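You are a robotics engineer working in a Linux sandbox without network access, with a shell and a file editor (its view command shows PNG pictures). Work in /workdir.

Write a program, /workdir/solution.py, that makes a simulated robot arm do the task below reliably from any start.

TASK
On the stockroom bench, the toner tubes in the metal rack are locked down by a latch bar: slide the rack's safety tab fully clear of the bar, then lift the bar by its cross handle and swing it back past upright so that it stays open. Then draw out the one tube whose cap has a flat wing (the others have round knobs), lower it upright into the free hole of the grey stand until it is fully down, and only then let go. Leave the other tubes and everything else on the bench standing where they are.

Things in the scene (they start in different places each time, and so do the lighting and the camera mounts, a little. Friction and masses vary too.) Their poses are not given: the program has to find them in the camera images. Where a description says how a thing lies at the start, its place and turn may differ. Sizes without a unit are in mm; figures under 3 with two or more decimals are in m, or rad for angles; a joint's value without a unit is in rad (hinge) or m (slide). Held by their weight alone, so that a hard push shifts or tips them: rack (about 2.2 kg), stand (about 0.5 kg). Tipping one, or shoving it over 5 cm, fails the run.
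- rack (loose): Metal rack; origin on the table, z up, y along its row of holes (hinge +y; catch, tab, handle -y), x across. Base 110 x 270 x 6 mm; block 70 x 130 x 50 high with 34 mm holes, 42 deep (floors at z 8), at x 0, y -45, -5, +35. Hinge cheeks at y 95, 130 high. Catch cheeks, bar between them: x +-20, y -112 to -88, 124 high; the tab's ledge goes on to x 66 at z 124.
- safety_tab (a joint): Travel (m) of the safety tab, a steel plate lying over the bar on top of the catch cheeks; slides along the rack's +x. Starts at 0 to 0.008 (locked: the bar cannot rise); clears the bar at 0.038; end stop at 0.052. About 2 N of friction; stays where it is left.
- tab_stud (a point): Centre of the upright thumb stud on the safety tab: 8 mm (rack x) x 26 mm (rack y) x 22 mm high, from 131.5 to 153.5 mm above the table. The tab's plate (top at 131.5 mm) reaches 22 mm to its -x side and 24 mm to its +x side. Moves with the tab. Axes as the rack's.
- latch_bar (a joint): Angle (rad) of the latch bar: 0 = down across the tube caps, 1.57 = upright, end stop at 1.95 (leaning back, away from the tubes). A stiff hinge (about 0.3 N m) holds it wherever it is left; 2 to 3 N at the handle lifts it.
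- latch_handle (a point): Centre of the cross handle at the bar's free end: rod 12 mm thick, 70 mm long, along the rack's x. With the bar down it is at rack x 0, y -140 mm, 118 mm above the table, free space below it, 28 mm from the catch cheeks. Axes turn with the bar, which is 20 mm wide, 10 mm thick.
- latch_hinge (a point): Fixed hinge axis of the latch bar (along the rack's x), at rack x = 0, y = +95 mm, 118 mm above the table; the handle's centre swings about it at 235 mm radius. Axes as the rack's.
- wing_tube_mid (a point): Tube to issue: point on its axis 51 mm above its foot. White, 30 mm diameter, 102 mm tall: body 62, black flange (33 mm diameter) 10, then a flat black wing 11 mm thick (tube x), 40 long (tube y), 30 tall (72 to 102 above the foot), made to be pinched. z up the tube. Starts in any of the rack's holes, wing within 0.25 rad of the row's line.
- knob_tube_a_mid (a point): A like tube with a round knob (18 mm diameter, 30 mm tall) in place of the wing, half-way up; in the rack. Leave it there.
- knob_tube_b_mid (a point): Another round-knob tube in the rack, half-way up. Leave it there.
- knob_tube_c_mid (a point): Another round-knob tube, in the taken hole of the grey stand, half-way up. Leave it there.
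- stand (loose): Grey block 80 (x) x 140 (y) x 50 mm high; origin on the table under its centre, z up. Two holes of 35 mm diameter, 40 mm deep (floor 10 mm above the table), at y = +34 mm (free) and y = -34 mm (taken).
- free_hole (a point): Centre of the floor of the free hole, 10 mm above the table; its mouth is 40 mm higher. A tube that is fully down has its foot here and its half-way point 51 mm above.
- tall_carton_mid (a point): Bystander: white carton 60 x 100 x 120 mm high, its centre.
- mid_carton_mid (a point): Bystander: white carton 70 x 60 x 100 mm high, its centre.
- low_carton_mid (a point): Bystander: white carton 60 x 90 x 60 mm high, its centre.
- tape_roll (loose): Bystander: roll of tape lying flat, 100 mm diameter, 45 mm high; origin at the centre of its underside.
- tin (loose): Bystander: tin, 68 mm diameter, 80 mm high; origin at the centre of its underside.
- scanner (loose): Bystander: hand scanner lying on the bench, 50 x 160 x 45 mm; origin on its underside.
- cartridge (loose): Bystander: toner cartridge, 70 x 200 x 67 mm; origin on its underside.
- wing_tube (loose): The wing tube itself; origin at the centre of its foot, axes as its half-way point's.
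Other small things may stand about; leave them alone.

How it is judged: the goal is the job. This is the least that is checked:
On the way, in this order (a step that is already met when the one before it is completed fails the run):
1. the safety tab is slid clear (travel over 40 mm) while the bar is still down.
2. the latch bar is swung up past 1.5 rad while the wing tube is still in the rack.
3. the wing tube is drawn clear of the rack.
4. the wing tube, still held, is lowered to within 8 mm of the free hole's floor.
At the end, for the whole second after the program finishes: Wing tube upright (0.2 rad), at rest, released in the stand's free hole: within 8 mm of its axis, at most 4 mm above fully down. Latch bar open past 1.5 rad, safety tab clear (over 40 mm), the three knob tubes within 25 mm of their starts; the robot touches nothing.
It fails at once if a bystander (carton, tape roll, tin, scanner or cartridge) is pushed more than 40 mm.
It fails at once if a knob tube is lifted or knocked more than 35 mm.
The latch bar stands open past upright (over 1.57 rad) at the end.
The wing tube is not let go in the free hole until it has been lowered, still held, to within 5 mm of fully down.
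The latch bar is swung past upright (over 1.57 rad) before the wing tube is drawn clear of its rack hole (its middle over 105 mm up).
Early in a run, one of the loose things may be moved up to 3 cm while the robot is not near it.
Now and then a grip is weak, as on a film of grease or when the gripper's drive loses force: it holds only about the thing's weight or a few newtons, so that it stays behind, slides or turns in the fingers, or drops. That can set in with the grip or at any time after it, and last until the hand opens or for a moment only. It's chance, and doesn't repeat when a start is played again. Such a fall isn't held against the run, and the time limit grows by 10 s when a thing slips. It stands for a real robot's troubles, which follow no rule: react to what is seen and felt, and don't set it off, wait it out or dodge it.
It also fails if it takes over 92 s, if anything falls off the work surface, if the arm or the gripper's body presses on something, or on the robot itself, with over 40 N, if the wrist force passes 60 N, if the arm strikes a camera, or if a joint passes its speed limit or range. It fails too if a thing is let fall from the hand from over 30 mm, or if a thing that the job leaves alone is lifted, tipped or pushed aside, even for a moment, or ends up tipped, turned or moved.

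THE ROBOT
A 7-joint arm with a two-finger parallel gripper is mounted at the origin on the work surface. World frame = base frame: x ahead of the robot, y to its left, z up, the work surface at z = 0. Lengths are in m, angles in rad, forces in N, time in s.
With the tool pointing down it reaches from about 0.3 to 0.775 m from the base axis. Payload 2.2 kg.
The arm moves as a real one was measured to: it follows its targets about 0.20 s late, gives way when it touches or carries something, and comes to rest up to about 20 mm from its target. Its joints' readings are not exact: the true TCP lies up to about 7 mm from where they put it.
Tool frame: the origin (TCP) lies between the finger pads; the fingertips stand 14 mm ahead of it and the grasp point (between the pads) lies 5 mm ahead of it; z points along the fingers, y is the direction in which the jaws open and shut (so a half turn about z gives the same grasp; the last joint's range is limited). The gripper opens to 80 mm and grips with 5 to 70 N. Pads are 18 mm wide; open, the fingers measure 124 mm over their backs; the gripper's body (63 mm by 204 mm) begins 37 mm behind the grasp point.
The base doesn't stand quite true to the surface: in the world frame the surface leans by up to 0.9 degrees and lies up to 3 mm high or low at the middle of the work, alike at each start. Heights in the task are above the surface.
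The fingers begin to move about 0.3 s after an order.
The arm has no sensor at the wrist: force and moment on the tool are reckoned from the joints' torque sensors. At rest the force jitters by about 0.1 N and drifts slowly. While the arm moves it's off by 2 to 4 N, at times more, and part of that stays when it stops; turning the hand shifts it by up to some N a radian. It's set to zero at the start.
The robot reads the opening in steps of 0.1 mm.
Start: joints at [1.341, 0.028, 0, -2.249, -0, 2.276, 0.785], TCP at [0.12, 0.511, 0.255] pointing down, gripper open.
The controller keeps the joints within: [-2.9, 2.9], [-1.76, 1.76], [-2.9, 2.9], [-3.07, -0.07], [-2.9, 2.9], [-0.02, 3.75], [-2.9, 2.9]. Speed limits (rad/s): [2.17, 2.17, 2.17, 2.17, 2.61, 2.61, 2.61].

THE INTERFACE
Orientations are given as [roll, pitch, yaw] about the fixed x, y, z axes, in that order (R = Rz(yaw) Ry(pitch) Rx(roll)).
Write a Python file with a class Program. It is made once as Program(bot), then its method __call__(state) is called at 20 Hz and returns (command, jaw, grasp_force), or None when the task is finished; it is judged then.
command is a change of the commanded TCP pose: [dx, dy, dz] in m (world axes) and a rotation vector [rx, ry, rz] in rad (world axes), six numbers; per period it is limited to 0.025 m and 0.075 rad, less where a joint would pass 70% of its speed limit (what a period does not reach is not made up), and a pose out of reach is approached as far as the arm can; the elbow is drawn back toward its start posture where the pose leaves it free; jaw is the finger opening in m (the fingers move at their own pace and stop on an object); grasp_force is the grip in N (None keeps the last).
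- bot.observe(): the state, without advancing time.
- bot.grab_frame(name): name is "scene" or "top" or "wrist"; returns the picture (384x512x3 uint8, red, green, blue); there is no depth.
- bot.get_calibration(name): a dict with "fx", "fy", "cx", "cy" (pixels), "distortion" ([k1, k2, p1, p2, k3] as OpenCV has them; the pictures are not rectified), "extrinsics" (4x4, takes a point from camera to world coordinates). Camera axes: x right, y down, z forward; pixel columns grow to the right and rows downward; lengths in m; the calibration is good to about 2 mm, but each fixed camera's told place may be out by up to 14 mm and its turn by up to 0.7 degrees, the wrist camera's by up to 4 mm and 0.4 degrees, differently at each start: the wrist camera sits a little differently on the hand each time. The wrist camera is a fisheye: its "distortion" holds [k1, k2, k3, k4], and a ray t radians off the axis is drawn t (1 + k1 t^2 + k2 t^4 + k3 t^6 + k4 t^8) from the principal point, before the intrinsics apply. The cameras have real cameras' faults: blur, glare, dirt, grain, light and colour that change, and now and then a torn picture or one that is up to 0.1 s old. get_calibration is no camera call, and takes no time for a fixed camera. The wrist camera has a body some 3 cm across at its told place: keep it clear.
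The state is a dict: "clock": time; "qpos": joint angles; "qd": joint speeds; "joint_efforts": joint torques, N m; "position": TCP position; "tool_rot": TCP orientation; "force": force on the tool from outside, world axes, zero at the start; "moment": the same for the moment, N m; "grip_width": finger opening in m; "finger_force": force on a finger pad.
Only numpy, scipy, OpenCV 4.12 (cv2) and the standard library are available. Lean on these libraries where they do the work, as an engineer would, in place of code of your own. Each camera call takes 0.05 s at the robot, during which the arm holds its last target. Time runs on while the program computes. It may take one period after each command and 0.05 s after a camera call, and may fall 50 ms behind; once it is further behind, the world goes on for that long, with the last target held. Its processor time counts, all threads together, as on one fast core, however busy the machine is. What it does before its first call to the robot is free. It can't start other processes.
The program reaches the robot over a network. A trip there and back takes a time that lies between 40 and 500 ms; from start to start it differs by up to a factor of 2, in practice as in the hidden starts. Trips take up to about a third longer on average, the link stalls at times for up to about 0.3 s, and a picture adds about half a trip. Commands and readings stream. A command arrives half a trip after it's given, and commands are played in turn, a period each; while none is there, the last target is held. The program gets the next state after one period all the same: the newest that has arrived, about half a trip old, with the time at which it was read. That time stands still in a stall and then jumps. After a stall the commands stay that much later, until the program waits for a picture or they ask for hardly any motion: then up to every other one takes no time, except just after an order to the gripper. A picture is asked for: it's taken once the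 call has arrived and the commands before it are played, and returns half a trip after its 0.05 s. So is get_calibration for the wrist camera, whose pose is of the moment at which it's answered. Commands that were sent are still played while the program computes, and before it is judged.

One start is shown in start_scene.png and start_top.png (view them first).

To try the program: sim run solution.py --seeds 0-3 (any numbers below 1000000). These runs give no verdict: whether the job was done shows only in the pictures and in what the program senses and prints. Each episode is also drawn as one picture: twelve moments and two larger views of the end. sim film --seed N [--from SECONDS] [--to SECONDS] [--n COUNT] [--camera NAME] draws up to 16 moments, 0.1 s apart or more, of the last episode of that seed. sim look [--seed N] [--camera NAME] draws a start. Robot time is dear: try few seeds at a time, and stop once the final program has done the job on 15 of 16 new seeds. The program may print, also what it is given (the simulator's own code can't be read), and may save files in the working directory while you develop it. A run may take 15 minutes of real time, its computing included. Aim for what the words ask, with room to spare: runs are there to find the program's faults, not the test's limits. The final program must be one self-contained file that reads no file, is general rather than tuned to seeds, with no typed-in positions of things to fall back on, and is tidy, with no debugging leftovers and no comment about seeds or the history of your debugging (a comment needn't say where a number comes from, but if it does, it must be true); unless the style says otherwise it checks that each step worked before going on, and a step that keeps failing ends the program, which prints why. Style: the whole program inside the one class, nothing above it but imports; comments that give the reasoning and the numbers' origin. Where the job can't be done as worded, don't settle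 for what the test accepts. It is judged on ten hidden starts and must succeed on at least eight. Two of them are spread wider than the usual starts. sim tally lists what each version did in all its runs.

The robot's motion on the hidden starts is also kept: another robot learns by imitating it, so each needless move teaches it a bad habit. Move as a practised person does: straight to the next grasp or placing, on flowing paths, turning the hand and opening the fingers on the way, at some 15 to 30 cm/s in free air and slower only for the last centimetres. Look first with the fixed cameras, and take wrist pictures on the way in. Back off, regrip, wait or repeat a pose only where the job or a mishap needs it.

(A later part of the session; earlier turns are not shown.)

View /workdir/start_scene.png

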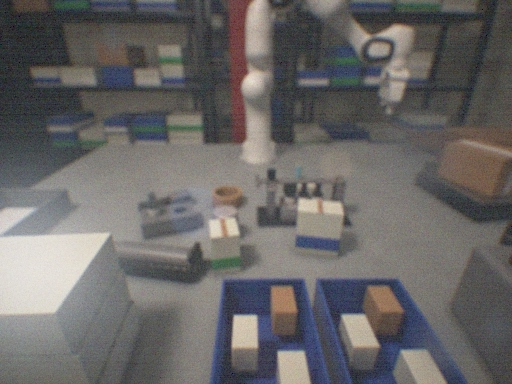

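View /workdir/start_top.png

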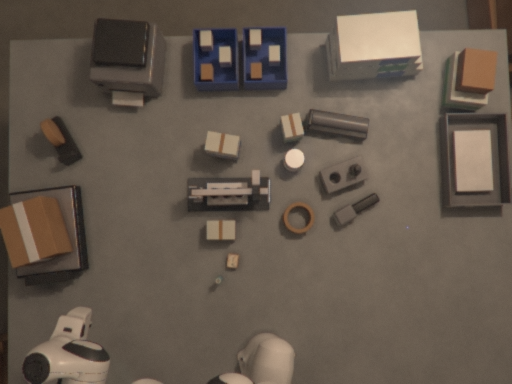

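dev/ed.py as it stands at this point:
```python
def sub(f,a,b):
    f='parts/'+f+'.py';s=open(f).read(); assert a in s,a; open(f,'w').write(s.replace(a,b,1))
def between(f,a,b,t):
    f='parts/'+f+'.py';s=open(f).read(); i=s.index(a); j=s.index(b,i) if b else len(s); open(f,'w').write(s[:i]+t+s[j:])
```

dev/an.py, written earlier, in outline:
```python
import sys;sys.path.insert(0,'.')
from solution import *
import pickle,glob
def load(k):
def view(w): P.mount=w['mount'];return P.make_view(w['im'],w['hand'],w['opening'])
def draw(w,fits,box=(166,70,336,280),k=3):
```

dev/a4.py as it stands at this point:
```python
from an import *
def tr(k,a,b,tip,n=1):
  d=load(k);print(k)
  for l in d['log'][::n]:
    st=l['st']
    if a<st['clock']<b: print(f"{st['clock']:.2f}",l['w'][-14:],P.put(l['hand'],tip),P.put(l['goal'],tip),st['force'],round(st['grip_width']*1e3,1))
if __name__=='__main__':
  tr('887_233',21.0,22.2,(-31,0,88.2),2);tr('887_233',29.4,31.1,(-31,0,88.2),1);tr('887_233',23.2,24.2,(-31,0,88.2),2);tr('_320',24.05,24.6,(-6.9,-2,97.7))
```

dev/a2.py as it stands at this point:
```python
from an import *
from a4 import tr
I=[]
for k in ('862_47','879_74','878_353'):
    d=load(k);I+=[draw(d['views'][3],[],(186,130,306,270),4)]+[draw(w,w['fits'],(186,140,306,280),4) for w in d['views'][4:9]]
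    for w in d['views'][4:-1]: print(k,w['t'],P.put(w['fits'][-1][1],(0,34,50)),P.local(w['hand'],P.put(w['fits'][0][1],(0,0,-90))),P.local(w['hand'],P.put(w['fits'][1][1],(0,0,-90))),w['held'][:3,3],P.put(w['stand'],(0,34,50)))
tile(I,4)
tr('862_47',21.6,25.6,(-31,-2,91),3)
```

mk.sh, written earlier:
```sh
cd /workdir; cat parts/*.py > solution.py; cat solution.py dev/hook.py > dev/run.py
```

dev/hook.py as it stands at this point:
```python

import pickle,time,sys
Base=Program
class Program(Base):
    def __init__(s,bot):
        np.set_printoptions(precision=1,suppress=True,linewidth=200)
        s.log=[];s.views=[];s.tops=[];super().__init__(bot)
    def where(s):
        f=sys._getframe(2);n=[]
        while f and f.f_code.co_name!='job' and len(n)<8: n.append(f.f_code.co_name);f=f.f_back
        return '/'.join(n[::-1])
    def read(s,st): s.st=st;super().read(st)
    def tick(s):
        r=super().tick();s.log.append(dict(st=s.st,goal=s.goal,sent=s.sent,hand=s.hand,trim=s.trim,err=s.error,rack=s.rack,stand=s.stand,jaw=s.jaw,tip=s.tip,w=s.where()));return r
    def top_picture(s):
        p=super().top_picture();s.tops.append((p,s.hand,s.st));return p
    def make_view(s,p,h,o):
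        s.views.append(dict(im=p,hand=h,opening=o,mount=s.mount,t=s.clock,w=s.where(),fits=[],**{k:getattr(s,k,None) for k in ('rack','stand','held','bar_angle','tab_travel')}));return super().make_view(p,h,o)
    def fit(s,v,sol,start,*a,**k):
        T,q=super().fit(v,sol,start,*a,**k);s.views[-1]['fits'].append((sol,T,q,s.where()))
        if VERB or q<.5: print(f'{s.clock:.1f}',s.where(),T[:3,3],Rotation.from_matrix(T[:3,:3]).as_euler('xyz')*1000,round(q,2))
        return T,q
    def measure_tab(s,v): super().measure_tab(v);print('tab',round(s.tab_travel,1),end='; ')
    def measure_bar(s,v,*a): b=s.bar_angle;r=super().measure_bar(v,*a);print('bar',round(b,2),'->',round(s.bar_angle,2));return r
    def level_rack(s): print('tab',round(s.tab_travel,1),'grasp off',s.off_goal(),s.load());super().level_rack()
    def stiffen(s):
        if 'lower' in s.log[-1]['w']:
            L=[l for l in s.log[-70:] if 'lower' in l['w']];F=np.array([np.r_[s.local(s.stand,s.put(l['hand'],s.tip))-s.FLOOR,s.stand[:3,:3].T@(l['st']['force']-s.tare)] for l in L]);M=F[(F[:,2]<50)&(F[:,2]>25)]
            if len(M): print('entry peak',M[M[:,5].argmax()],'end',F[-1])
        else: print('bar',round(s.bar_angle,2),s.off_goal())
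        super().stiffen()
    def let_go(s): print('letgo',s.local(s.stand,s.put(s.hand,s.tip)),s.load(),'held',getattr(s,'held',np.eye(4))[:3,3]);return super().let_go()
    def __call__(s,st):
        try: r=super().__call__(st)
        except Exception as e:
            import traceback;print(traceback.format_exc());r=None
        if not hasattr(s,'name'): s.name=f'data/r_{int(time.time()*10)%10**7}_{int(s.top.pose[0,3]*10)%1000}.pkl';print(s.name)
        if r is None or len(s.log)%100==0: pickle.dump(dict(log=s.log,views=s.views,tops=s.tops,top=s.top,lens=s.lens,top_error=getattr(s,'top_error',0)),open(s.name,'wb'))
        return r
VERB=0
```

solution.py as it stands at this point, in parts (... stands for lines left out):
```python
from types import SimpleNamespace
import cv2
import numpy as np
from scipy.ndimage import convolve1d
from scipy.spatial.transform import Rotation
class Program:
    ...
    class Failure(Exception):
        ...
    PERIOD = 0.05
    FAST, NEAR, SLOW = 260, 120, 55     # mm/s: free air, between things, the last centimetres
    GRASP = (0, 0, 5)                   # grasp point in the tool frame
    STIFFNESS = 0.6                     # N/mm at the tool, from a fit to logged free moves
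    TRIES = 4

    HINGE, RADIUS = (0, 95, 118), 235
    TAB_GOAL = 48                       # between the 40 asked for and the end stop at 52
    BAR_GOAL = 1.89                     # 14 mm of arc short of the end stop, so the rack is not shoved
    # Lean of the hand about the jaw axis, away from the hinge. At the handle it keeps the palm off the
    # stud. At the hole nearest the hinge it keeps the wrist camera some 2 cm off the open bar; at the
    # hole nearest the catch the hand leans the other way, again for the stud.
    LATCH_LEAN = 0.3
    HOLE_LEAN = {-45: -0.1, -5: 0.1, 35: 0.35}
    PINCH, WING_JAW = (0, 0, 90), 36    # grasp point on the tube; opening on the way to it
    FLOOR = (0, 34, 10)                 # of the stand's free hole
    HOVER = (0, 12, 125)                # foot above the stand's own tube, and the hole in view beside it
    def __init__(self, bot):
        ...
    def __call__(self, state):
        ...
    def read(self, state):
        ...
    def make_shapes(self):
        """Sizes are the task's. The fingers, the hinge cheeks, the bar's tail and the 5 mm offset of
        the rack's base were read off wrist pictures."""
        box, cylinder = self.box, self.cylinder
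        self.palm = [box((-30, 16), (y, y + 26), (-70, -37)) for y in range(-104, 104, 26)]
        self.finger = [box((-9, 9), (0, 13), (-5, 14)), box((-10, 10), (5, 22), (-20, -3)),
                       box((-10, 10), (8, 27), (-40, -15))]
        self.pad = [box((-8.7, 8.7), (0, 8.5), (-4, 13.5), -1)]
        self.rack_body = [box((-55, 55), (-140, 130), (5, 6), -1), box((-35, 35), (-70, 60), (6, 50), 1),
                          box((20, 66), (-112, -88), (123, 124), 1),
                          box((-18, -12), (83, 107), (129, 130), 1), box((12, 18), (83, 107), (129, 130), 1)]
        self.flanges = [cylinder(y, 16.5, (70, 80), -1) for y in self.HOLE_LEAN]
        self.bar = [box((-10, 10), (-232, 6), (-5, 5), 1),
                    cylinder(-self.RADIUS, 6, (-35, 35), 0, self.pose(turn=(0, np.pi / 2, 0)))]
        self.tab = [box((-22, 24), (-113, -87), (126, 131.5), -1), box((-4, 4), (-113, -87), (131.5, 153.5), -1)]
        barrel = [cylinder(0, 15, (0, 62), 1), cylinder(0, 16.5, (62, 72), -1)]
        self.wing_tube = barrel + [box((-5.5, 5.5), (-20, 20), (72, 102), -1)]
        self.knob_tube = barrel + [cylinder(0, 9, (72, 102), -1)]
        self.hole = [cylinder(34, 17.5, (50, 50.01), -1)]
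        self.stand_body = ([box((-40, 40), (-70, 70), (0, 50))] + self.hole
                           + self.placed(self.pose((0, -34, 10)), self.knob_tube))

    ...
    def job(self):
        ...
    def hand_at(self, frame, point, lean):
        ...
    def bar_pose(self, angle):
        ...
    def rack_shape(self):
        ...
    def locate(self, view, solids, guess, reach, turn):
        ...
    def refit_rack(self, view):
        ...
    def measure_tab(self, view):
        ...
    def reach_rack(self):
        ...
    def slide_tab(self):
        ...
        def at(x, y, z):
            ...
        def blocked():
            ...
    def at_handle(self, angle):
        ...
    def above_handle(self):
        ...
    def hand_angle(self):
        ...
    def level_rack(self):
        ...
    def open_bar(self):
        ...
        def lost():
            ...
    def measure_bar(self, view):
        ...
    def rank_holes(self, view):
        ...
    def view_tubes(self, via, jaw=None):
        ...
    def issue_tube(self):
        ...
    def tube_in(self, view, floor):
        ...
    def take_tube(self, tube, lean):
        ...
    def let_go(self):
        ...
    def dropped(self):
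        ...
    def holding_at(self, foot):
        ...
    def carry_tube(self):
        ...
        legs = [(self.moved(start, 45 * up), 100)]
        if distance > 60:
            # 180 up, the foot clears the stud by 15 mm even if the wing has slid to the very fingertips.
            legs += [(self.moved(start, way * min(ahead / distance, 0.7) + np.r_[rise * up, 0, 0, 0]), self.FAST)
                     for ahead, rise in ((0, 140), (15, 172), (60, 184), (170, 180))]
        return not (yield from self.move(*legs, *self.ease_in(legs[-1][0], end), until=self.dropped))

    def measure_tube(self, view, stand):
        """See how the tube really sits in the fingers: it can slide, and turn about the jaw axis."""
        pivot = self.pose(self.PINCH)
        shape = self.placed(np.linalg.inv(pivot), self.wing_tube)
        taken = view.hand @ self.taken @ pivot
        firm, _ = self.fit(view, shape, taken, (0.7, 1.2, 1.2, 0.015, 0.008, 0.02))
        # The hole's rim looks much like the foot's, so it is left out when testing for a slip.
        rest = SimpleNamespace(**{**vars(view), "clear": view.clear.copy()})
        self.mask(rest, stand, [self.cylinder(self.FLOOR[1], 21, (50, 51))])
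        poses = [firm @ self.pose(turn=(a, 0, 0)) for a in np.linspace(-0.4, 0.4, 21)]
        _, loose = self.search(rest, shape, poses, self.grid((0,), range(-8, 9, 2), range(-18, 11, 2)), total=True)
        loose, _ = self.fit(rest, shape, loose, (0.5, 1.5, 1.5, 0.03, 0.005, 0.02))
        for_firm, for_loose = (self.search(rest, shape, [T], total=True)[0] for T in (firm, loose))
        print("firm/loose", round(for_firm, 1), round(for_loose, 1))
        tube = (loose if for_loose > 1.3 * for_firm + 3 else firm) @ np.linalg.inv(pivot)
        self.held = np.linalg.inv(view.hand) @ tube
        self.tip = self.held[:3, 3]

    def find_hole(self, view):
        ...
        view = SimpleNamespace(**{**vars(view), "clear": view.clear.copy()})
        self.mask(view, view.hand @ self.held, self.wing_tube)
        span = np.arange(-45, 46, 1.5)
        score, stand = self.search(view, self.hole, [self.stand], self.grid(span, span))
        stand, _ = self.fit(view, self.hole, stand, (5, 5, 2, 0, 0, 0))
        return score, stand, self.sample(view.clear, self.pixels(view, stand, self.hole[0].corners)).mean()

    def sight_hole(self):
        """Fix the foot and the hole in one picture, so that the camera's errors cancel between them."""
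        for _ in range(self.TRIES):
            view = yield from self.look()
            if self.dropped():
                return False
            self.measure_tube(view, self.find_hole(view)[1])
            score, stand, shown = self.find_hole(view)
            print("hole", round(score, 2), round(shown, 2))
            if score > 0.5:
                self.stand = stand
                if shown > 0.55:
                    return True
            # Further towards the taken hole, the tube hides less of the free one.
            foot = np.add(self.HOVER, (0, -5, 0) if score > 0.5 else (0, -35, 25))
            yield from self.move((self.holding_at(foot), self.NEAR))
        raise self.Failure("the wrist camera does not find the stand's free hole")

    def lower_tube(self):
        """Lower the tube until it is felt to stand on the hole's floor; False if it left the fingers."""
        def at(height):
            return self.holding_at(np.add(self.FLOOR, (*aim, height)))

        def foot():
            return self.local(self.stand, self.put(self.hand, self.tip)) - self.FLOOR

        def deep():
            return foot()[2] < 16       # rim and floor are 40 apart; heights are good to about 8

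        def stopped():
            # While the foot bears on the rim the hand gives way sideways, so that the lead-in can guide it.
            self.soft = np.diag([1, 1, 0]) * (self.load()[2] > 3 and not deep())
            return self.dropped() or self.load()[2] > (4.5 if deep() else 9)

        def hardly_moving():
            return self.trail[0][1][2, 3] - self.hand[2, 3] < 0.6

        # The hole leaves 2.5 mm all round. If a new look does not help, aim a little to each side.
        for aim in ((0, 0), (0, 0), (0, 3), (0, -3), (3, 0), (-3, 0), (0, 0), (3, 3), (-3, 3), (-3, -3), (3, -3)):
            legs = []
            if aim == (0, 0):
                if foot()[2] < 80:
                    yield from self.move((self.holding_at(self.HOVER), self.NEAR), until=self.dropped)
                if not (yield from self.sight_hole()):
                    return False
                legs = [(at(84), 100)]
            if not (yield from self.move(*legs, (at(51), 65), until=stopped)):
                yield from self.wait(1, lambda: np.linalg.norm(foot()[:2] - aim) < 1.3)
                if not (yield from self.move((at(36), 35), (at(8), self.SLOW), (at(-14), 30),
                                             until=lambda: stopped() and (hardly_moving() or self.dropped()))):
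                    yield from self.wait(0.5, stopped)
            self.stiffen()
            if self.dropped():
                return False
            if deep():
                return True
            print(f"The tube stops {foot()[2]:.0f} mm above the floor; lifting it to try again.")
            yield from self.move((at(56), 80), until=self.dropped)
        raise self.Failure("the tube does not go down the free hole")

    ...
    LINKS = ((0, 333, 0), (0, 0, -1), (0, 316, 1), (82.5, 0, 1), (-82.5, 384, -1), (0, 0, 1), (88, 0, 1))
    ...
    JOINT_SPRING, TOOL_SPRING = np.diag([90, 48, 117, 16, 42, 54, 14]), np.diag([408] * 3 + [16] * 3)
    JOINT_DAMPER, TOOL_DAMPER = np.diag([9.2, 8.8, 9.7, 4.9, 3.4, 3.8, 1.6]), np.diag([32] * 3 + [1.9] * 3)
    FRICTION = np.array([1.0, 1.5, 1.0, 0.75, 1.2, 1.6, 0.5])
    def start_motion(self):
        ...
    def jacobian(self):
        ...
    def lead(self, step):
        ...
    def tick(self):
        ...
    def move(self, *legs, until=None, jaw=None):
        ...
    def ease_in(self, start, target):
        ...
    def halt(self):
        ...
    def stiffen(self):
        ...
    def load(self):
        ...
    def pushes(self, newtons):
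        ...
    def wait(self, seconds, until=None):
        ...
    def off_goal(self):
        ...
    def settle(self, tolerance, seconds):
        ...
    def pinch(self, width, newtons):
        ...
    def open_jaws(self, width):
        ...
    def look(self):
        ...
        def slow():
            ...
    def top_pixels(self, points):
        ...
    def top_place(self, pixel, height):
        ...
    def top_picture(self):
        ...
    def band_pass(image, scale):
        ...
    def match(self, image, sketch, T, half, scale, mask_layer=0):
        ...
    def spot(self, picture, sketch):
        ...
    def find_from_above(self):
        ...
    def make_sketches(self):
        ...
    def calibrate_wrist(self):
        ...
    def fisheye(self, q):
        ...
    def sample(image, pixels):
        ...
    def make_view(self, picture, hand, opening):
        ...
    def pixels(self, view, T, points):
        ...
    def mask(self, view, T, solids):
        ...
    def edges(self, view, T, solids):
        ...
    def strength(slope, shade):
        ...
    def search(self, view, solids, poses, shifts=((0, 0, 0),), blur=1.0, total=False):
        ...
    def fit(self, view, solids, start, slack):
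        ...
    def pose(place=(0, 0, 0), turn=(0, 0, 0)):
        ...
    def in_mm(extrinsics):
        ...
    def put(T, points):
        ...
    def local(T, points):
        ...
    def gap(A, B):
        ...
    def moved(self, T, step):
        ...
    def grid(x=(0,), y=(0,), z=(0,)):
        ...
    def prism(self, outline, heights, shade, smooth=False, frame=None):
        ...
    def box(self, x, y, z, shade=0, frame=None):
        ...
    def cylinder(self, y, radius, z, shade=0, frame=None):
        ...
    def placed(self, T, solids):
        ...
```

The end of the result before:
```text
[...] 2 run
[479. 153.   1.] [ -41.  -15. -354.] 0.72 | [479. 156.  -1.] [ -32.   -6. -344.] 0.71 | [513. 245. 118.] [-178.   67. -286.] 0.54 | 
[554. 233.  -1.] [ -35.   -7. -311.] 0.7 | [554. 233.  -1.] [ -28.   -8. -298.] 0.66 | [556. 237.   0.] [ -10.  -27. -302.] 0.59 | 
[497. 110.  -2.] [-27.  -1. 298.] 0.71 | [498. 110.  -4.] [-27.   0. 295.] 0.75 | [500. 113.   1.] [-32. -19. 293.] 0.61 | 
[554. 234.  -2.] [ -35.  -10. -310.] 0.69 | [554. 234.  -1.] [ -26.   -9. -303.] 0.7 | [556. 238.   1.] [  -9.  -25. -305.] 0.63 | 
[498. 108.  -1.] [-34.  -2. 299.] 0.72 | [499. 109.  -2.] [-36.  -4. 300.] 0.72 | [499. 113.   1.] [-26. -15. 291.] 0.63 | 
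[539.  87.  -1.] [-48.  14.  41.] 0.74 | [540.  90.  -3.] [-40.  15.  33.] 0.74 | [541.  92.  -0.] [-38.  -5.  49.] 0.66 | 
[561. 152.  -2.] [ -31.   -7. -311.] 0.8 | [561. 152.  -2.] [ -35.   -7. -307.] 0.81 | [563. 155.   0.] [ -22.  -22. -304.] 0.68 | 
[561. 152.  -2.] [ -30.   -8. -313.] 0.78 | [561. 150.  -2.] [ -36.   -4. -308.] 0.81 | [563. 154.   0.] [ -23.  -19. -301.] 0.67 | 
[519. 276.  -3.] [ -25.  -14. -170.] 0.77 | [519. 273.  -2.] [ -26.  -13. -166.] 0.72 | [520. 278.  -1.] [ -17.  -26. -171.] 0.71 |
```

```bash
cd /workdir; PYTHONPATH=dev python3 - <<'E'
from ed import *
j='1_job'
sub('0_head',"box((-30, 16), (y, y + 26), (-70, -37))","box((-30, 21), (y, y + 26), (-70, -36))")
sub('0_head',"\n    def __init__",'''    # Wrist pictures show the bench tilted by about 0.02 rad against the arm's own vertical, which over
    # the 7 cm from foot to mouth shifts the hole. This correction was measured by probing the mouth.
    AIM = (-1.0, 1.5, 0)

    def __init__''')
sub(j,"                self.stand = stand\n                if shown","                self.stand = stand @ self.pose(self.AIM)\n                if shown")
between(j,"        def deep():","        raise self.Failure(\"the tube does not go",'''        def stopped():
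            return self.dropped() or self.load()[2] > 5

        # The hole leaves 2.5 mm all round. If a new look does not help, aim a little to each side.
        for aim in ((0, 0), (0, 0), (0, 3), (0, -3), (3, 0), (-3, 0), (0, 0), (3, 3), (-3, 3), (-3, -3), (3, -3)):
            legs = []
            if aim == (0, 0):
                if foot()[2] < 80:
                    yield from self.move((self.holding_at(self.HOVER), self.NEAR), until=self.dropped)
                if not (yield from self.sight_hole()):
                    return False
                legs = [(at(86), 90)]
            if not (yield from self.move(*legs, (at(52), 65), until=stopped)):
                yield from self.wait(0.8, lambda: np.linalg.norm(foot()[:2] - aim) < 1.5)
                if not (yield from self.move((at(36), 35), (at(10), self.SLOW), (at(-16), 30), until=stopped)):
                    yield from self.wait(0.5, stopped)
            if self.dropped():
                return False
            if foot()[2] < 22:          # the rim's step is 36 up; heights are good to about 6
                return True
            print(f"The tube stops {foot()[2]:.0f} mm above the floor; lifting it to try again.")
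            yield from self.move((self.moved(self.goal, (0, 0, 16)), 80), until=self.dropped)
''')
E
python3 - <<'E'
s=open('/workdir/dev/hook.py').read()
s=s.replace("    def stiffen(s):\n","    def stiffen(s): print('bar',round(s.bar_angle,2),s.off_goal());super().stiffen()\n    def halt(s):\n").replace("        else: print('bar',round(s.bar_angle,2),s.off_goal())\n        super().stiffen()","        else: print('HALT',round(s.clock,1),s.log[-1]['w'],s.load(),s.opening,s.squeeze)\n        super().halt()")
open('/workdir/dev/hook.py','w').write(s)
E
sh mk.sh; cat > dev/a5.py <<'E'
from an import *
for i in range(1,len(glob.glob('data/r_*'))):
    d=load(i);P.taken=None;print('--',i)
    for w in [w for w in d['views'] if 'sight' in w['w']][:4]:
        if P.taken is None:P.taken=w['held']
        v=view(w);P.held=P.taken;P.stand=w['stand'];P.measure_tube(v,P.find_hole(v)[1]);s,S,sh=P.find_hole(v);print('      ',P.held[:3,3]-P.taken[:3,3],round(s,2),round(sh,2))
E
python3 dev/a5.py | paste -s | sed 's/--/\n/g; s/firm.loose/|/g; s/\s\+/ /g'
```

```text
 1 | 9.9 11.0 [-0.1 -1.6 -0.1] 0.79 0.62 | 14.4 14.6 [1.2 0.1 0.3] 0.84 0.72 | 13.9 15.6 [1.1 0.2 0.4] 0.82 0.7 | 13.5 15.4 [1.1 0.4 0.3] 0.82 0.71 2 | 6.0 11.8 [ 2.5 -2.1 13.4] 0.7 0.02 | 16.1 19.3 [-0.4 -2.4 -0.7] 0.41 0.12 | 6.1 11.2 [-2. -0.3 12.3] 0.68 0.36 | 12.8 18.0 [-1. 0.4 -0.3] 0.24 1.0 3 | 16.0 16.8 [ 0.1 -1.6 -0. ] 0.88 0.81 4 | 11.8 19.5 [ 5.9 -1. 10.7] 0.83 0.47 | 15.4 21.3 [ 0.5 -1. 0.1] 0.95 0.87 5 | 33.4 35.2 [ 0.2 -0.5 -0.1] 0.96 1.0 6 | 10.4 14.4 [ 1. -0.3 0.4] 0.9 0.7 | 17.2 23.0 [-0.6 -0.7 0.1] 0.96 1.0 7 | 10.7 13.4 [ 1.5 -0.5 0.6] 0.9 0.7 | 11.9 17.2 [ 1.2 -0.5 0.5] 0.97 1.0 8 | 34.3 39.1 [-1.3 -0.7 -0.2] 0.94 1.0 | 35.8 38.6 [-1. -0.5 -0.7] 0.94 1.0
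```

```bash
cd /workdir; PYTHONPATH=dev python3 - <<'E'
from ed import *
j='1_job'
sub(j,'def measure_tube(self, view, stand):\n        """See how the tube really sits in the fingers: it can slide, and turn about the jaw axis."""','''def measure_tube(self, view, stand, suspect):
        """See how the tube really sits in the fingers: it can slide, and turn about the jaw axis.

        Seen almost end-on in poor light, a firmly held tube can look slipped, so it takes clear evidence
        unless a slip is already suspected.
        """''')
sub(j,"for_loose > 1.3 * for_firm + 3","for_loose > 1.3 * for_firm + (3 if suspect else 8)")
sub(j,"def sight_hole(self)","def sight_hole(self, suspect)");sub(j,"self.find_hole(view)[1])","self.find_hole(view)[1], suspect)")
sub(j,"        for aim in ((0, 0), (0, 0), (0, 3), (0, -3), (3, 0), (-3, 0), (0, 0), (3, 3), (-3, 3), (-3, -3), (3, -3)):","        aims = [(0, 0)] + 2 * [(0, 0), (0, 3), (0, -3), (-3, 0), (3, 0)]\n        for attempt, aim in enumerate(aims):")
sub(j,"self.sight_hole()","self.sight_hole(suspect=attempt == 1)")
sub('0_head',"TAB_GOAL = 48","TAB_GOAL = 49")
E
sh mk.sh; sim run dev/run.py --seeds 6-13 | grep -v -e printed -e drawn | sed 's/(forces smoothed.*limit)//'
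```

```text
seed 6: ran (33.52 s, 0.42 s of it while the program computed)
  peaks : {'wrist_N': 6.19, 'joint_speed': 0.39}
    data/r_2201219_424.pkl
    tab 46.6 grasp off [-0.7  1.8  0.2] [ 0.1 -1.6  0. ]
    bar 1.86 [ 3.   3.9 -3.2]
    [[-10.0, -45.0, -17.0], [-5.0, -5.0, -25.0], [29.0, 35.0, -25.0]]
    firm/loose 19.2 19.6
    hole 0.91 0.72
    entry peak [ 0.5  0.1 42.7 -0.3  1.9  8.2] end [ 0.5  0.1 42.7 -0.3  1.9  8.2]
    The tube stops 43 mm above the floor; lifting it to try again.
    firm/loose 18.6 22.6
    hole 0.94 0.82
    entry peak [ 0.4  0.5 27.3 -0.3  1.9  3.1] end [ 0.8  0.6  4.2 -0.3 -0.1  4.9]
    letgo [ 0.9 34.6 14.2] [-0.2 -0.5  5.4] held [-30.1  -1.4  90.1]
    full/empty 0.67 0.57
    Done: latch open, wing tube down in the stand.
seed 7: ran (29.16 s, 0.49 s of it while the program computed)
  peaks : {'wrist_N': 4.41, 'joint_speed': 0.39}
    data/r_2201221_994.pkl
    tab 45.9 grasp off [-0.8  1.5  0.3] [-1.5 -0.9  0.7]
    bar 1.86 [ 1.3 -5.1 -1.7]
    [[31.0, -45.0, 25.0], [-12.0, -5.0, -8.0], [20.0, 35.0, -8.0]]
    firm/loose 34.7 34.8
    hole 0.93 1.0
    entry peak [-0.1  0.1 44.1 -1.5 -0.3  2.7] end [-0.6  0.2  3.3 -3.5  1.4 13.3]
    letgo [ 0.1 34.  13.5] [-2.4  0.5  5.3] held [ 9.  -0.  95.7]
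    full/empty 0.66 0.45
    Done: latch open, wing tube down in the stand.
seed 8: ran (28.72 s, 0.42 s of it while the program computed)
  peaks : {'wrist_N': 6.79, 'joint_speed': 0.43}
    data/r_2201197_406.pkl
    tab 46.4 grasp off [-1.   1.1  1.4] [-1.1  0.9  0.7]
    bar 1.87 [ 1.2  1.8 -2.2]
    [[23.0, -45.0, -8.0], [4.0, -5.0, -8.0], [21.0, 35.0, -8.0]]
    firm/loose 31.8 32.9
    hole 0.97 1.0
    entry peak [-0.3 -0.2 45.5  1.2 -0.1  2. ] end [ 0.5  0.   4.3 -0.9  1.3  5.1]
    letgo [ 0.5 34.  14.2] [-1.1  1.2  5.3] held [ 8.9  0.1 94.9]
    full/empty 0.66 0.44
    Done: latch open, wing tube down in the stand.
seed 9: ran (27.91 s, 0.36 s of it while the program computed)
  peaks : {'wrist_N': 6.34, 'joint_speed': 0.41}
    data/r_2201198_244.pkl
    tab 47.1 grasp off [-0.5  0.   0.1] [ 0.  -0.2  0.1]
    bar 1.86 [ 0.4  2.9 -3.7]
    [[19.0, -45.0, 25.0], [-3.0, -5.0, -25.0], [-3.0, 35.0, 17.0]]
    firm/loose 33.8 34.7
    hole 0.89 1.0
    entry peak [-0.1  0.2 44.5 -0.6 -1.9  2.1] end [ 0.4  0.5  5.1 -1.6 -0.1  5.4]
    letgo [ 0.4 34.5 15.1] [-1.   0.2  5.3] held [ 9.5 -0.3 94.6]
    full/empty 0.56 0.47
    Done: latch open, wing tube down in the stand.
seed 10: ran (28.93 s, 0.38 s of it while the program computed)
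  peaks : {'wrist_N': 5.09, 'joint_speed': 0.33}
    data/r_2201731_464.pkl
    tab 46.0 grasp off [-0.2  0.4 -0.5] [-2.   0.7  0.2]
    bar 1.87 [ 3.2  1.6 -4.6]
    [[35.0, -45.0, 8.0], [-0.0, -5.0, -17.0], [11.0, 35.0, -25.0]]
    firm/loose 37.0 38.1
    hole 0.95 1.0
    entry peak [-0.1  0.1 44.   0.5  1.3  2.3] end [-0.6  0.2  8.  -0.5 -0.9 -0.6]
    letgo [-0.6 34.2 16.3] [-2.2  0.8  5.7] held [ 8.2 -0.7 94.7]
    full/empty 0.68 0.49
    Done: latch open, wing tube down in the stand.
seed 11: ran (28.11 s, 0.33 s of it while the program computed)
  peaks : {'wrist_N': 8.03, 'joint_speed': 0.39}
    data/r_2201734_116.pkl
    tab 46.9 grasp off [-0.3  0.1  1.3] [-1.4  0.9  3.6]
    bar 1.87 [ 3.4  0.1 -2.9]
    [[-12.0, -45.0, -25.0], [40.0, -5.0, -17.0], [24.0, 35.0, 8.0]]
    firm/loose 23.6 25.4
    hole 0.96 1.0
    entry peak [ 0.2  0.  48.   1.6  1.4  1.4] end [ 1.4 -0.3  1.   0.7 -0.4  5.2]
    letgo [ 1.7 33.6 10.9] [ 0.4 -0.4  5.4] held [-9.  -0.8 94.1]
    full/empty 0.67 0.55
    Done: latch open, wing tube down in the stand.
seed 12: ran (28.52 s, 0.33 s of it while the program computed)
  peaks : {'wrist_N': 5.16, 'joint_speed': 0.3}
    data/r_2201742_242.pkl
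    tab 46.8 grasp off [-0.4  0.1 -0.5] [-0.3  0.6 -0.4]
    bar 1.87 [ 4.5  0.2 -5.1]
    [[-2.0, -45.0, -17.0], [26.0, -5.0, -25.0], [2.0, 35.0, 8.0]]
    firm/loose 24.5 24.6
    hole 0.96 1.0
    entry peak [-0.3  0.2 39.2 -0.1  0.3  2.9] end [-0.6  0.4  4.1 -3.  -0.4 14.7]
    letgo [ 0.2 34.4 14.2] [-1.5  0.5  5.5] held [-7.6 -0.5 93.8]
    full/empty 0.57 0.55
    Done: latch open, wing tube down in the stand.
seed 13: ran (30.22 s, 0.34 s of it while the program computed)
  peaks : {'wrist_N': 5.83, 'joint_speed': 0.32}
    data/r_2201846_431.pkl
    tab 47.2 grasp off [-0.6 -0.6 -0.6] [-1.9 -1.2  0.3]
    bar 1.87 [ 2.9  2.  -3.4]
    [[-7.0, -45.0, 25.0], [3.0, -5.0, -17.0], [38.0, 35.0, -17.0]]
    firm/loose 21.4 24.6
    hole 0.96 1.0
    entry peak [ 0.4  0.7 35.7 -0.1 -0.2  1.4] end [-0.1  0.1  7.2  0.7  0.9  8.8]
    letgo [-0.  33.9 17.3] [0.5 1.  5.6] held [-32.3  -1.3  89.3]
    full/empty 0.63 0.58
    Done: latch open, wing tube down in the stand.
8 run
```

```bash
cd /workdir; cat > dev/a2.py <<'E'
from an import *
from a4 import tr
I=[];seen=set()
for i,f in enumerate(sorted(glob.glob('data/r_*'))):
    d=load(i);L=d['log']
    a=[l['st']['finger_force'] for l in L if l['w'].endswith('open_bar/move') and l['jaw']<60];b=[l['st']['finger_force'] for l in L if 'carry' in l['w'] or 'lower' in l['w']]
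    t=np.diff([l['st']['clock'] for l in L]);Q=np.array([l['st']['qpos'] for l in L])
    print(f[-12:],round(min(a)),round(min(b)),'stalls',(t<.01).sum(),'top',d['top_error'],Q.min(0)[2:],Q.max(0)[2:])
    k=f.split('_')[-1]
    if i and k not in seen: seen.add(k);I.append(draw(d['views'][3],[],(190,135,260,245),4))
tile(I,7)
d=load('219_424')
for w in d['views'][4:6]: print(P.put(w['fits'][-1][1],(0,34,50)),P.local(w['hand'],P.put(w['fits'][1][1],(0,0,-90))),w['held'][:3,3],w['t'])
t=d['views'][4]['t'];tr('219_424',t-.7,t+3.4,(-30.1,-1.4,90.1),3)
l=[l for l in d['log'] if 'lower' in l['w']][-1];print(P.put(l['hand'],l['tip']))
E
python3 dev/a2.py
```

View /workdir/m.png

```text
Traceback (most recent call last):
  File "/workdir/dev/a2.py", line 8, in <module>
    print(f[-12:],round(min(a)),round(min(b)),'stalls',(t<.01).sum(),'top',d['top_error'],Q.min(0)[2:],Q.max(0)[2:])
                                      ~~~^^^
ValueError: min() iterable argument is empty
```

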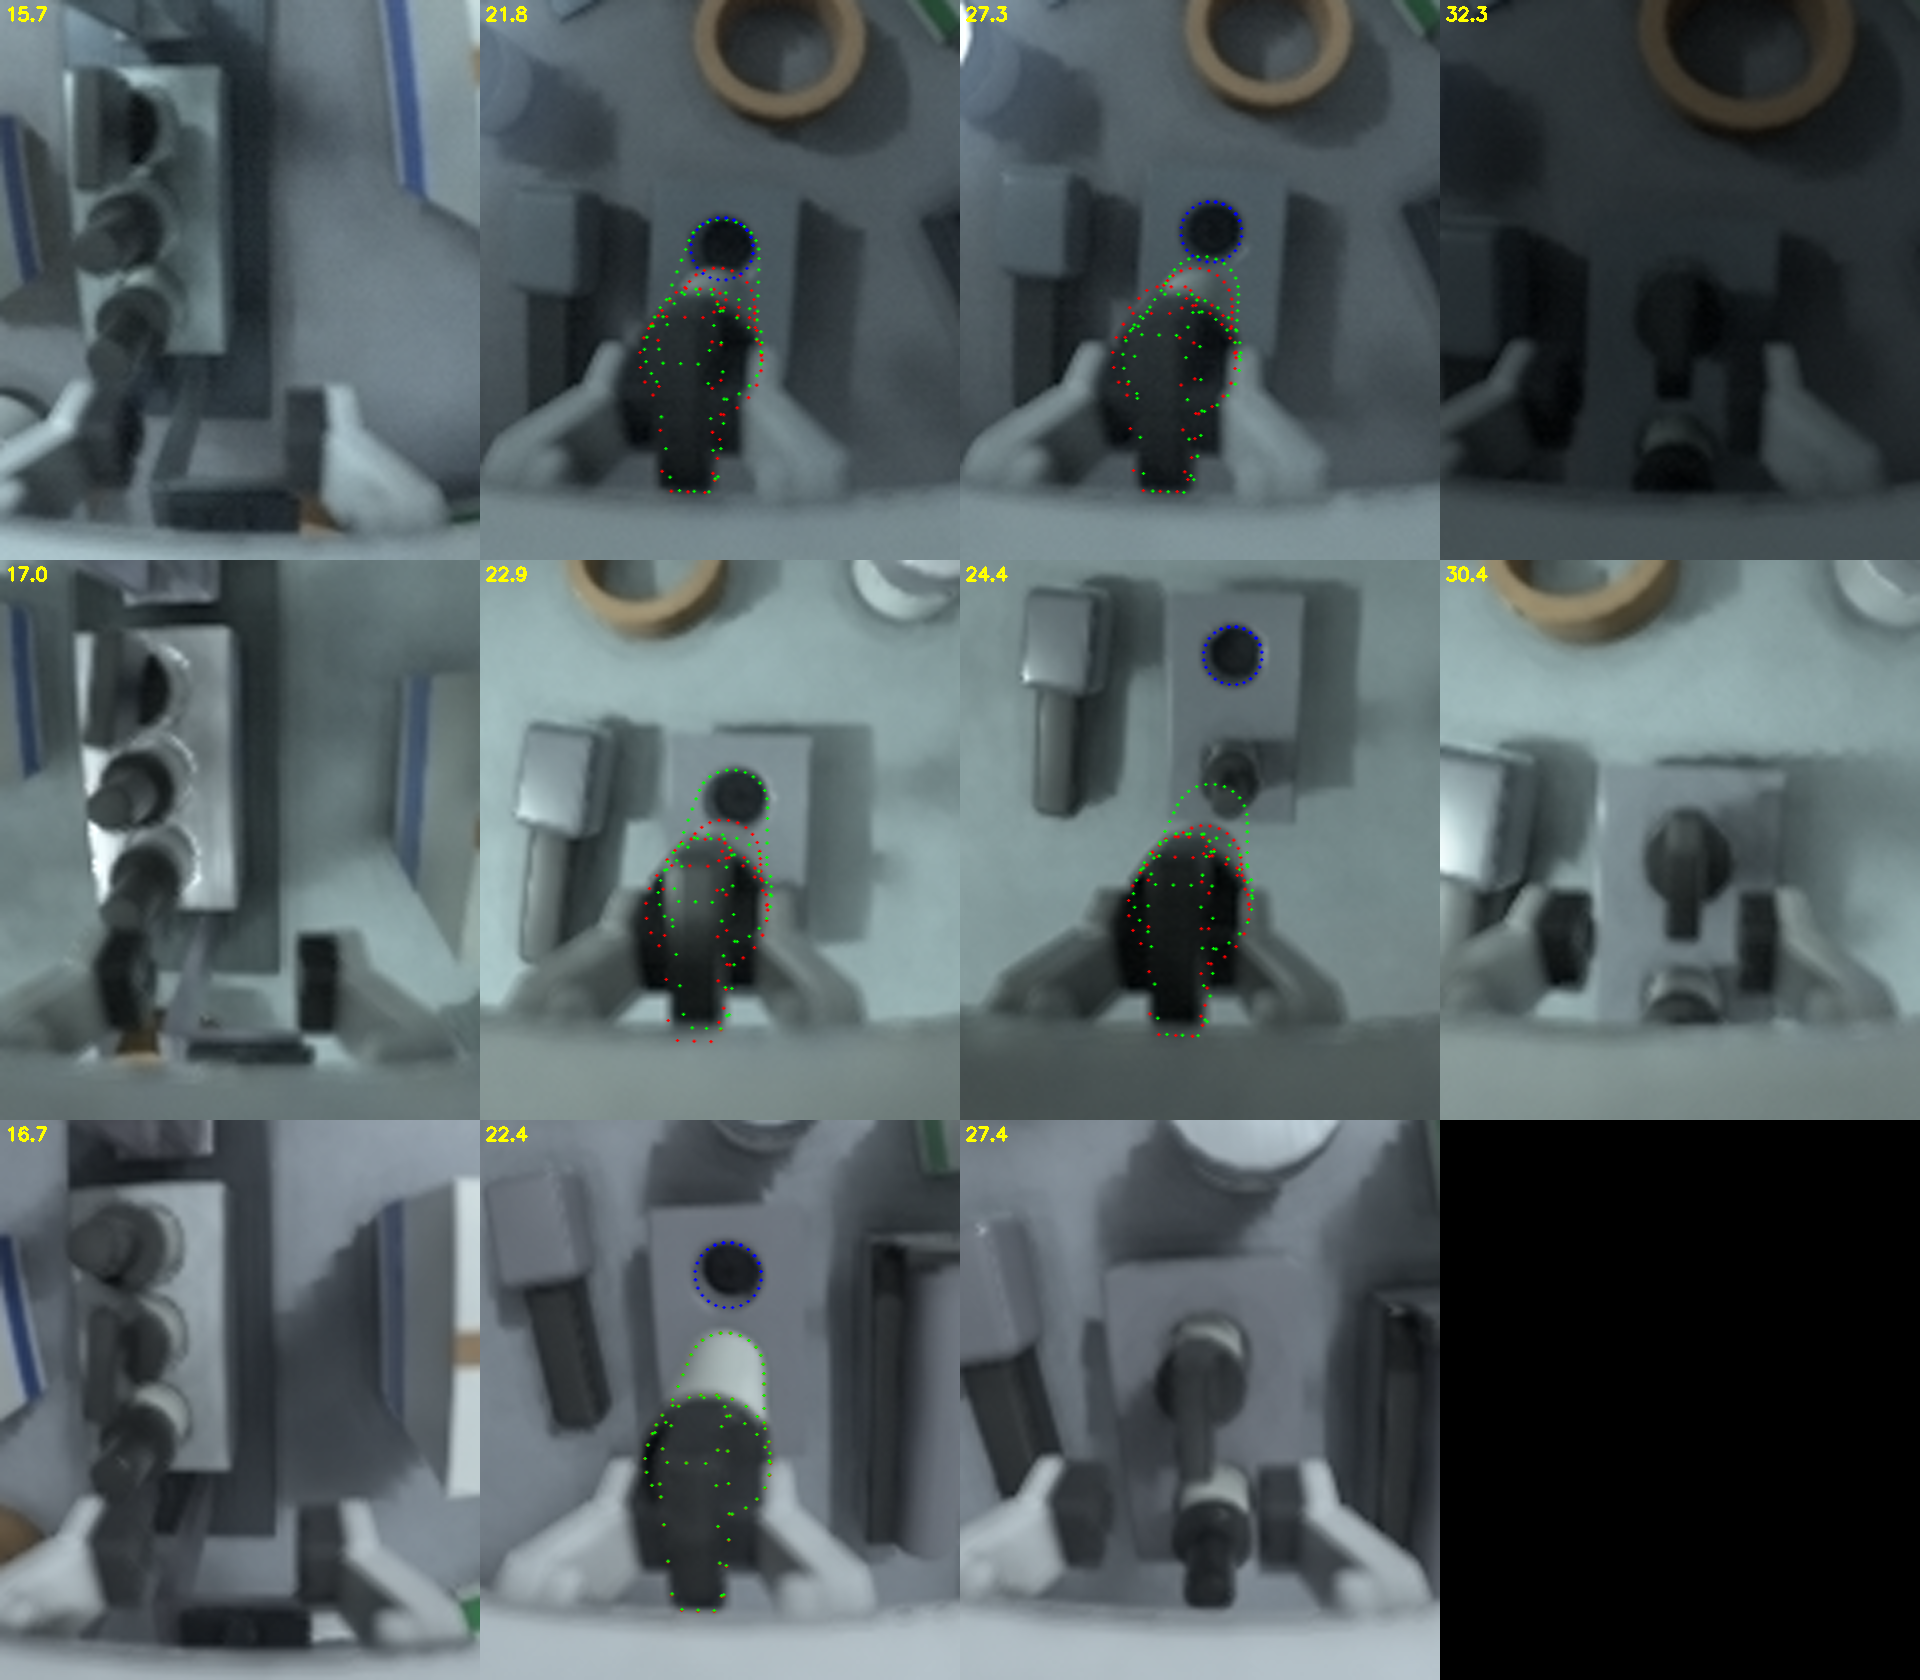

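```bash
cd /workdir; sed -i 's/min(b)/min(b+[99])/' dev/a2.py; python3 dev/a2.py
```

View /workdir/m.png

```text
3869_320.pkl 25 99 stalls 0 top [ -4. -12.   0.] [-0.8 -2.8 -0.   2.2 -1.5] [ 0.1 -1.9  0.7  2.7  0.8]
7887_233.pkl 25 8 stalls 0 top [ -5.5 -11.6  -0. ] [-0.5 -2.6 -0.   1.8 -1.9] [ 0.2 -1.5  0.6  2.9  0.8]
77887_47.pkl 25 39 stalls 0 top [ 14.8 -29.3  -0. ] [-0.6 -2.6 -0.   2.  -1.5] [ 0.3 -1.8  0.6  2.6  0.8]
0861_233.pkl 25 38 stalls 0 top [ -6.2 -10.5  -0. ] [-0.5 -2.6 -0.   2.  -1.6] [ 0.2 -1.5  0.6  2.9  0.8]
90862_47.pkl 25 39 stalls 0 top [ 15.9 -30.8  -0. ] [-0.6 -2.6 -0.   2.  -1.5] [ 0.2 -1.8  0.5  2.6  0.8]
0878_353.pkl 25 40 stalls 0 top [ 2.5 -1.3 -0. ] [-0.6 -2.7 -0.   2.1 -1.4] [ 0.2 -1.6  0.5  2.6  0.8]
90879_74.pkl 25 39 stalls 1 top [ 12.7 -11.5  -0. ] [-0.6 -2.7 -0.   2.2 -1.5] [ 0.3 -1.7  0.6  2.7  0.8]
98338_74.pkl 25 39 stalls 1 top [ 13.  -11.9  -0. ] [-0.6 -2.7 -0.   2.2 -1.4] [ 0.3 -1.7  0.6  2.8  0.8]
8375_187.pkl 25 40 stalls 3 top [ 7.  -6.2 -0. ] [-0.4 -2.6 -0.1  2.1 -0.9] [ 0.2 -1.6  0.6  2.7  0.8]
1197_406.pkl 25 40 stalls 0 top [ 5.9  0.6 -0. ] [-0.5 -2.6 -0.2  2.2 -1.5] [ 0.2 -2.   0.6  2.7  0.8]
1198_244.pkl 25 40 stalls 0 top [-14.3 -10.9  -0. ] [-0.5 -2.6 -0.1  1.9 -1.3] [ 0.2 -1.3  0.5  2.7  0.8]
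1219_424.pkl 25 39 stalls 3 top [11.   0.2 -0. ] [-0.5 -2.6 -0.   1.8 -1.9] [ 0.3 -1.7  0.6  2.9  0.8]
1221_994.pkl 25 40 stalls 5 top [ 6.  -3.5 -0. ] [-0.5 -2.6 -0.1  2.1 -1.1] [ 0.2 -1.7  0.6  2.8  0.8]
1731_464.pkl 25 40 stalls 0 top [  8.3 -16.   -0. ] [-0.4 -2.6 -0.1  2.1 -1.1] [ 0.2 -1.4  0.6  2.7  0.8]
1734_116.pkl 25 40 stalls 0 top [23.4 -7.6 -0. ] [-1.  -2.9 -0.2  2.2 -1.5] [ 0.2 -2.1  0.6  2.8  0.8]
1742_242.pkl 25 40 stalls 0 top [  1.6 -22.2  -0. ] [-0.4 -2.5 -0.   2.  -1.1] [ 0.2 -1.2  0.5  2.6  0.8]
1846_431.pkl 25 39 stalls 8 top [ -9.7 -20.1  -0. ] [-0.5 -2.6 -0.   1.8 -1.8] [ 0.2 -1.5  0.5  2.7  0.8]
[ 487.4 -316.    50.4] [-29.6  -0.7  91. ] [-31.5   0.   89.7] 23.05
[ 489.2 -315.3   49.8] [-30.1  -1.4  90.1] [-29.6  -0.7  91. ] 27.3333
219_424
22.40 hole/look/wait [ 503.2 -321.6  124.7] [ 506.5 -331.5  125.1] [-4.1 -0.6 -1.2] 10.7
22.55 hole/look/wait [ 504.4 -325.6  124. ] [ 506.5 -331.5  125.1] [-4.9  0.8 -0.9] 10.7
22.70 hole/look/wait [ 506.5 -326.   124.8] [ 506.5 -331.5  125.1] [-3.6  1.9 -2. ] 10.7
23.17 ower_tube/move [ 505.8 -329.6  125.6] [ 506.2 -331.4  124.7] [-2.7 -0.3  0.2] 10.7
23.32 ower_tube/move [ 505.4 -330.   125.5] [ 503.3 -329.2  120.8] [-3.5 -1.6  1. ] 10.7
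23.47 ower_tube/move [ 505.7 -329.2  125. ] [ 496.8 -324.3  112.2] [-2.2 -0.8  1. ] 10.7
23.62 ower_tube/move [ 503.9 -327.8  121.1] [ 490.  -319.3  102.5] [-2.3 -1.   1.8] 10.7
23.77 ower_tube/move [ 497.9 -324.6  112.9] [ 486.2 -316.4   92.8] [-3.6  0.3 -0.8] 10.7
23.92 ower_tube/move [ 491.3 -320.5  103.4] [ 485.5 -315.9   83.1] [-2.7 -1.5 -0.2] 10.7
24.07 ower_tube/move [ 487.8 -317.1   93.7] [ 485.5 -315.9   73.4] [-2.4 -1.7  1.1] 10.7
24.22 ower_tube/move [ 486.9 -315.    84.7] [ 485.5 -315.9   65.8] [-3.6  1.1 -0.4] 10.7
24.37 ower_tube/move [ 486.5 -314.8   75.4] [ 485.5 -315.9   63.2] [-1.9 -1.1  0.9] 10.7
24.52 ower_tube/move [ 486.  -315.3   67.2] [ 485.5 -315.9   63.1] [-2.1  0.3 -0.7] 10.7
24.67 ower_tube/move [ 485.7 -315.8   63. ] [ 485.5 -315.9   61.8] [-2.4 -0.5  0.2] 10.7
24.82 ower_tube/move [ 485.6 -316.5   62.4] [ 485.5 -315.9   57.8] [-4.3 -0.7  1.8] 10.7
24.97 ower_tube/move [ 485.7 -316.6   62.1] [ 485.5 -315.9   52.6] [-2.9 -0.3  1.7] 10.7
25.12 ower_tube/move [ 485.9 -316.2   59.7] [ 485.5 -315.9   46.7] [-2.5  0.2  1.9] 10.7
25.27 ower_tube/move [ 485.7 -315.8   54.7] [ 485.5 -315.9   39.2] [-3.   1.3  1.6] 10.7
25.42 ower_tube/move [ 486.1 -315.7   53.8] [ 486.2 -315.6   54.3] [-3.1  2.6  8.3] 10.9
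25.57 ower_tube/move [ 486.3 -315.8   54. ] [ 486.2 -315.6   59.1] [-2.3  2.8  4. ] 10.7
25.72 ower_tube/move [ 486.7 -315.8   54.6] [ 486.2 -315.6   66.9] [-2.3  1.6  0.3] 10.7
25.87 ower_tube/move [ 486.7 -315.9   57.6] [ 486.2 -315.6   69.8] [-3.2  0.6 -0.4] 10.7
26.02 ower_tube/move [ 486.  -316.4   64.2] [ 486.2 -315.9   70.4] [-3.4 -0.  -1.2] 10.7
26.17 ower_tube/move [ 486.4 -316.6   69.8] [ 487.1 -318.4   77.2] [-2.3  0.7 -1.8] 10.7
26.32 ower_tube/move [ 486.5 -316.8   71.9] [ 488.9 -323.9   92.2] [-3.2 -0.3 -0.4] 10.7
[ 488.3 -313.4   14. ]
```

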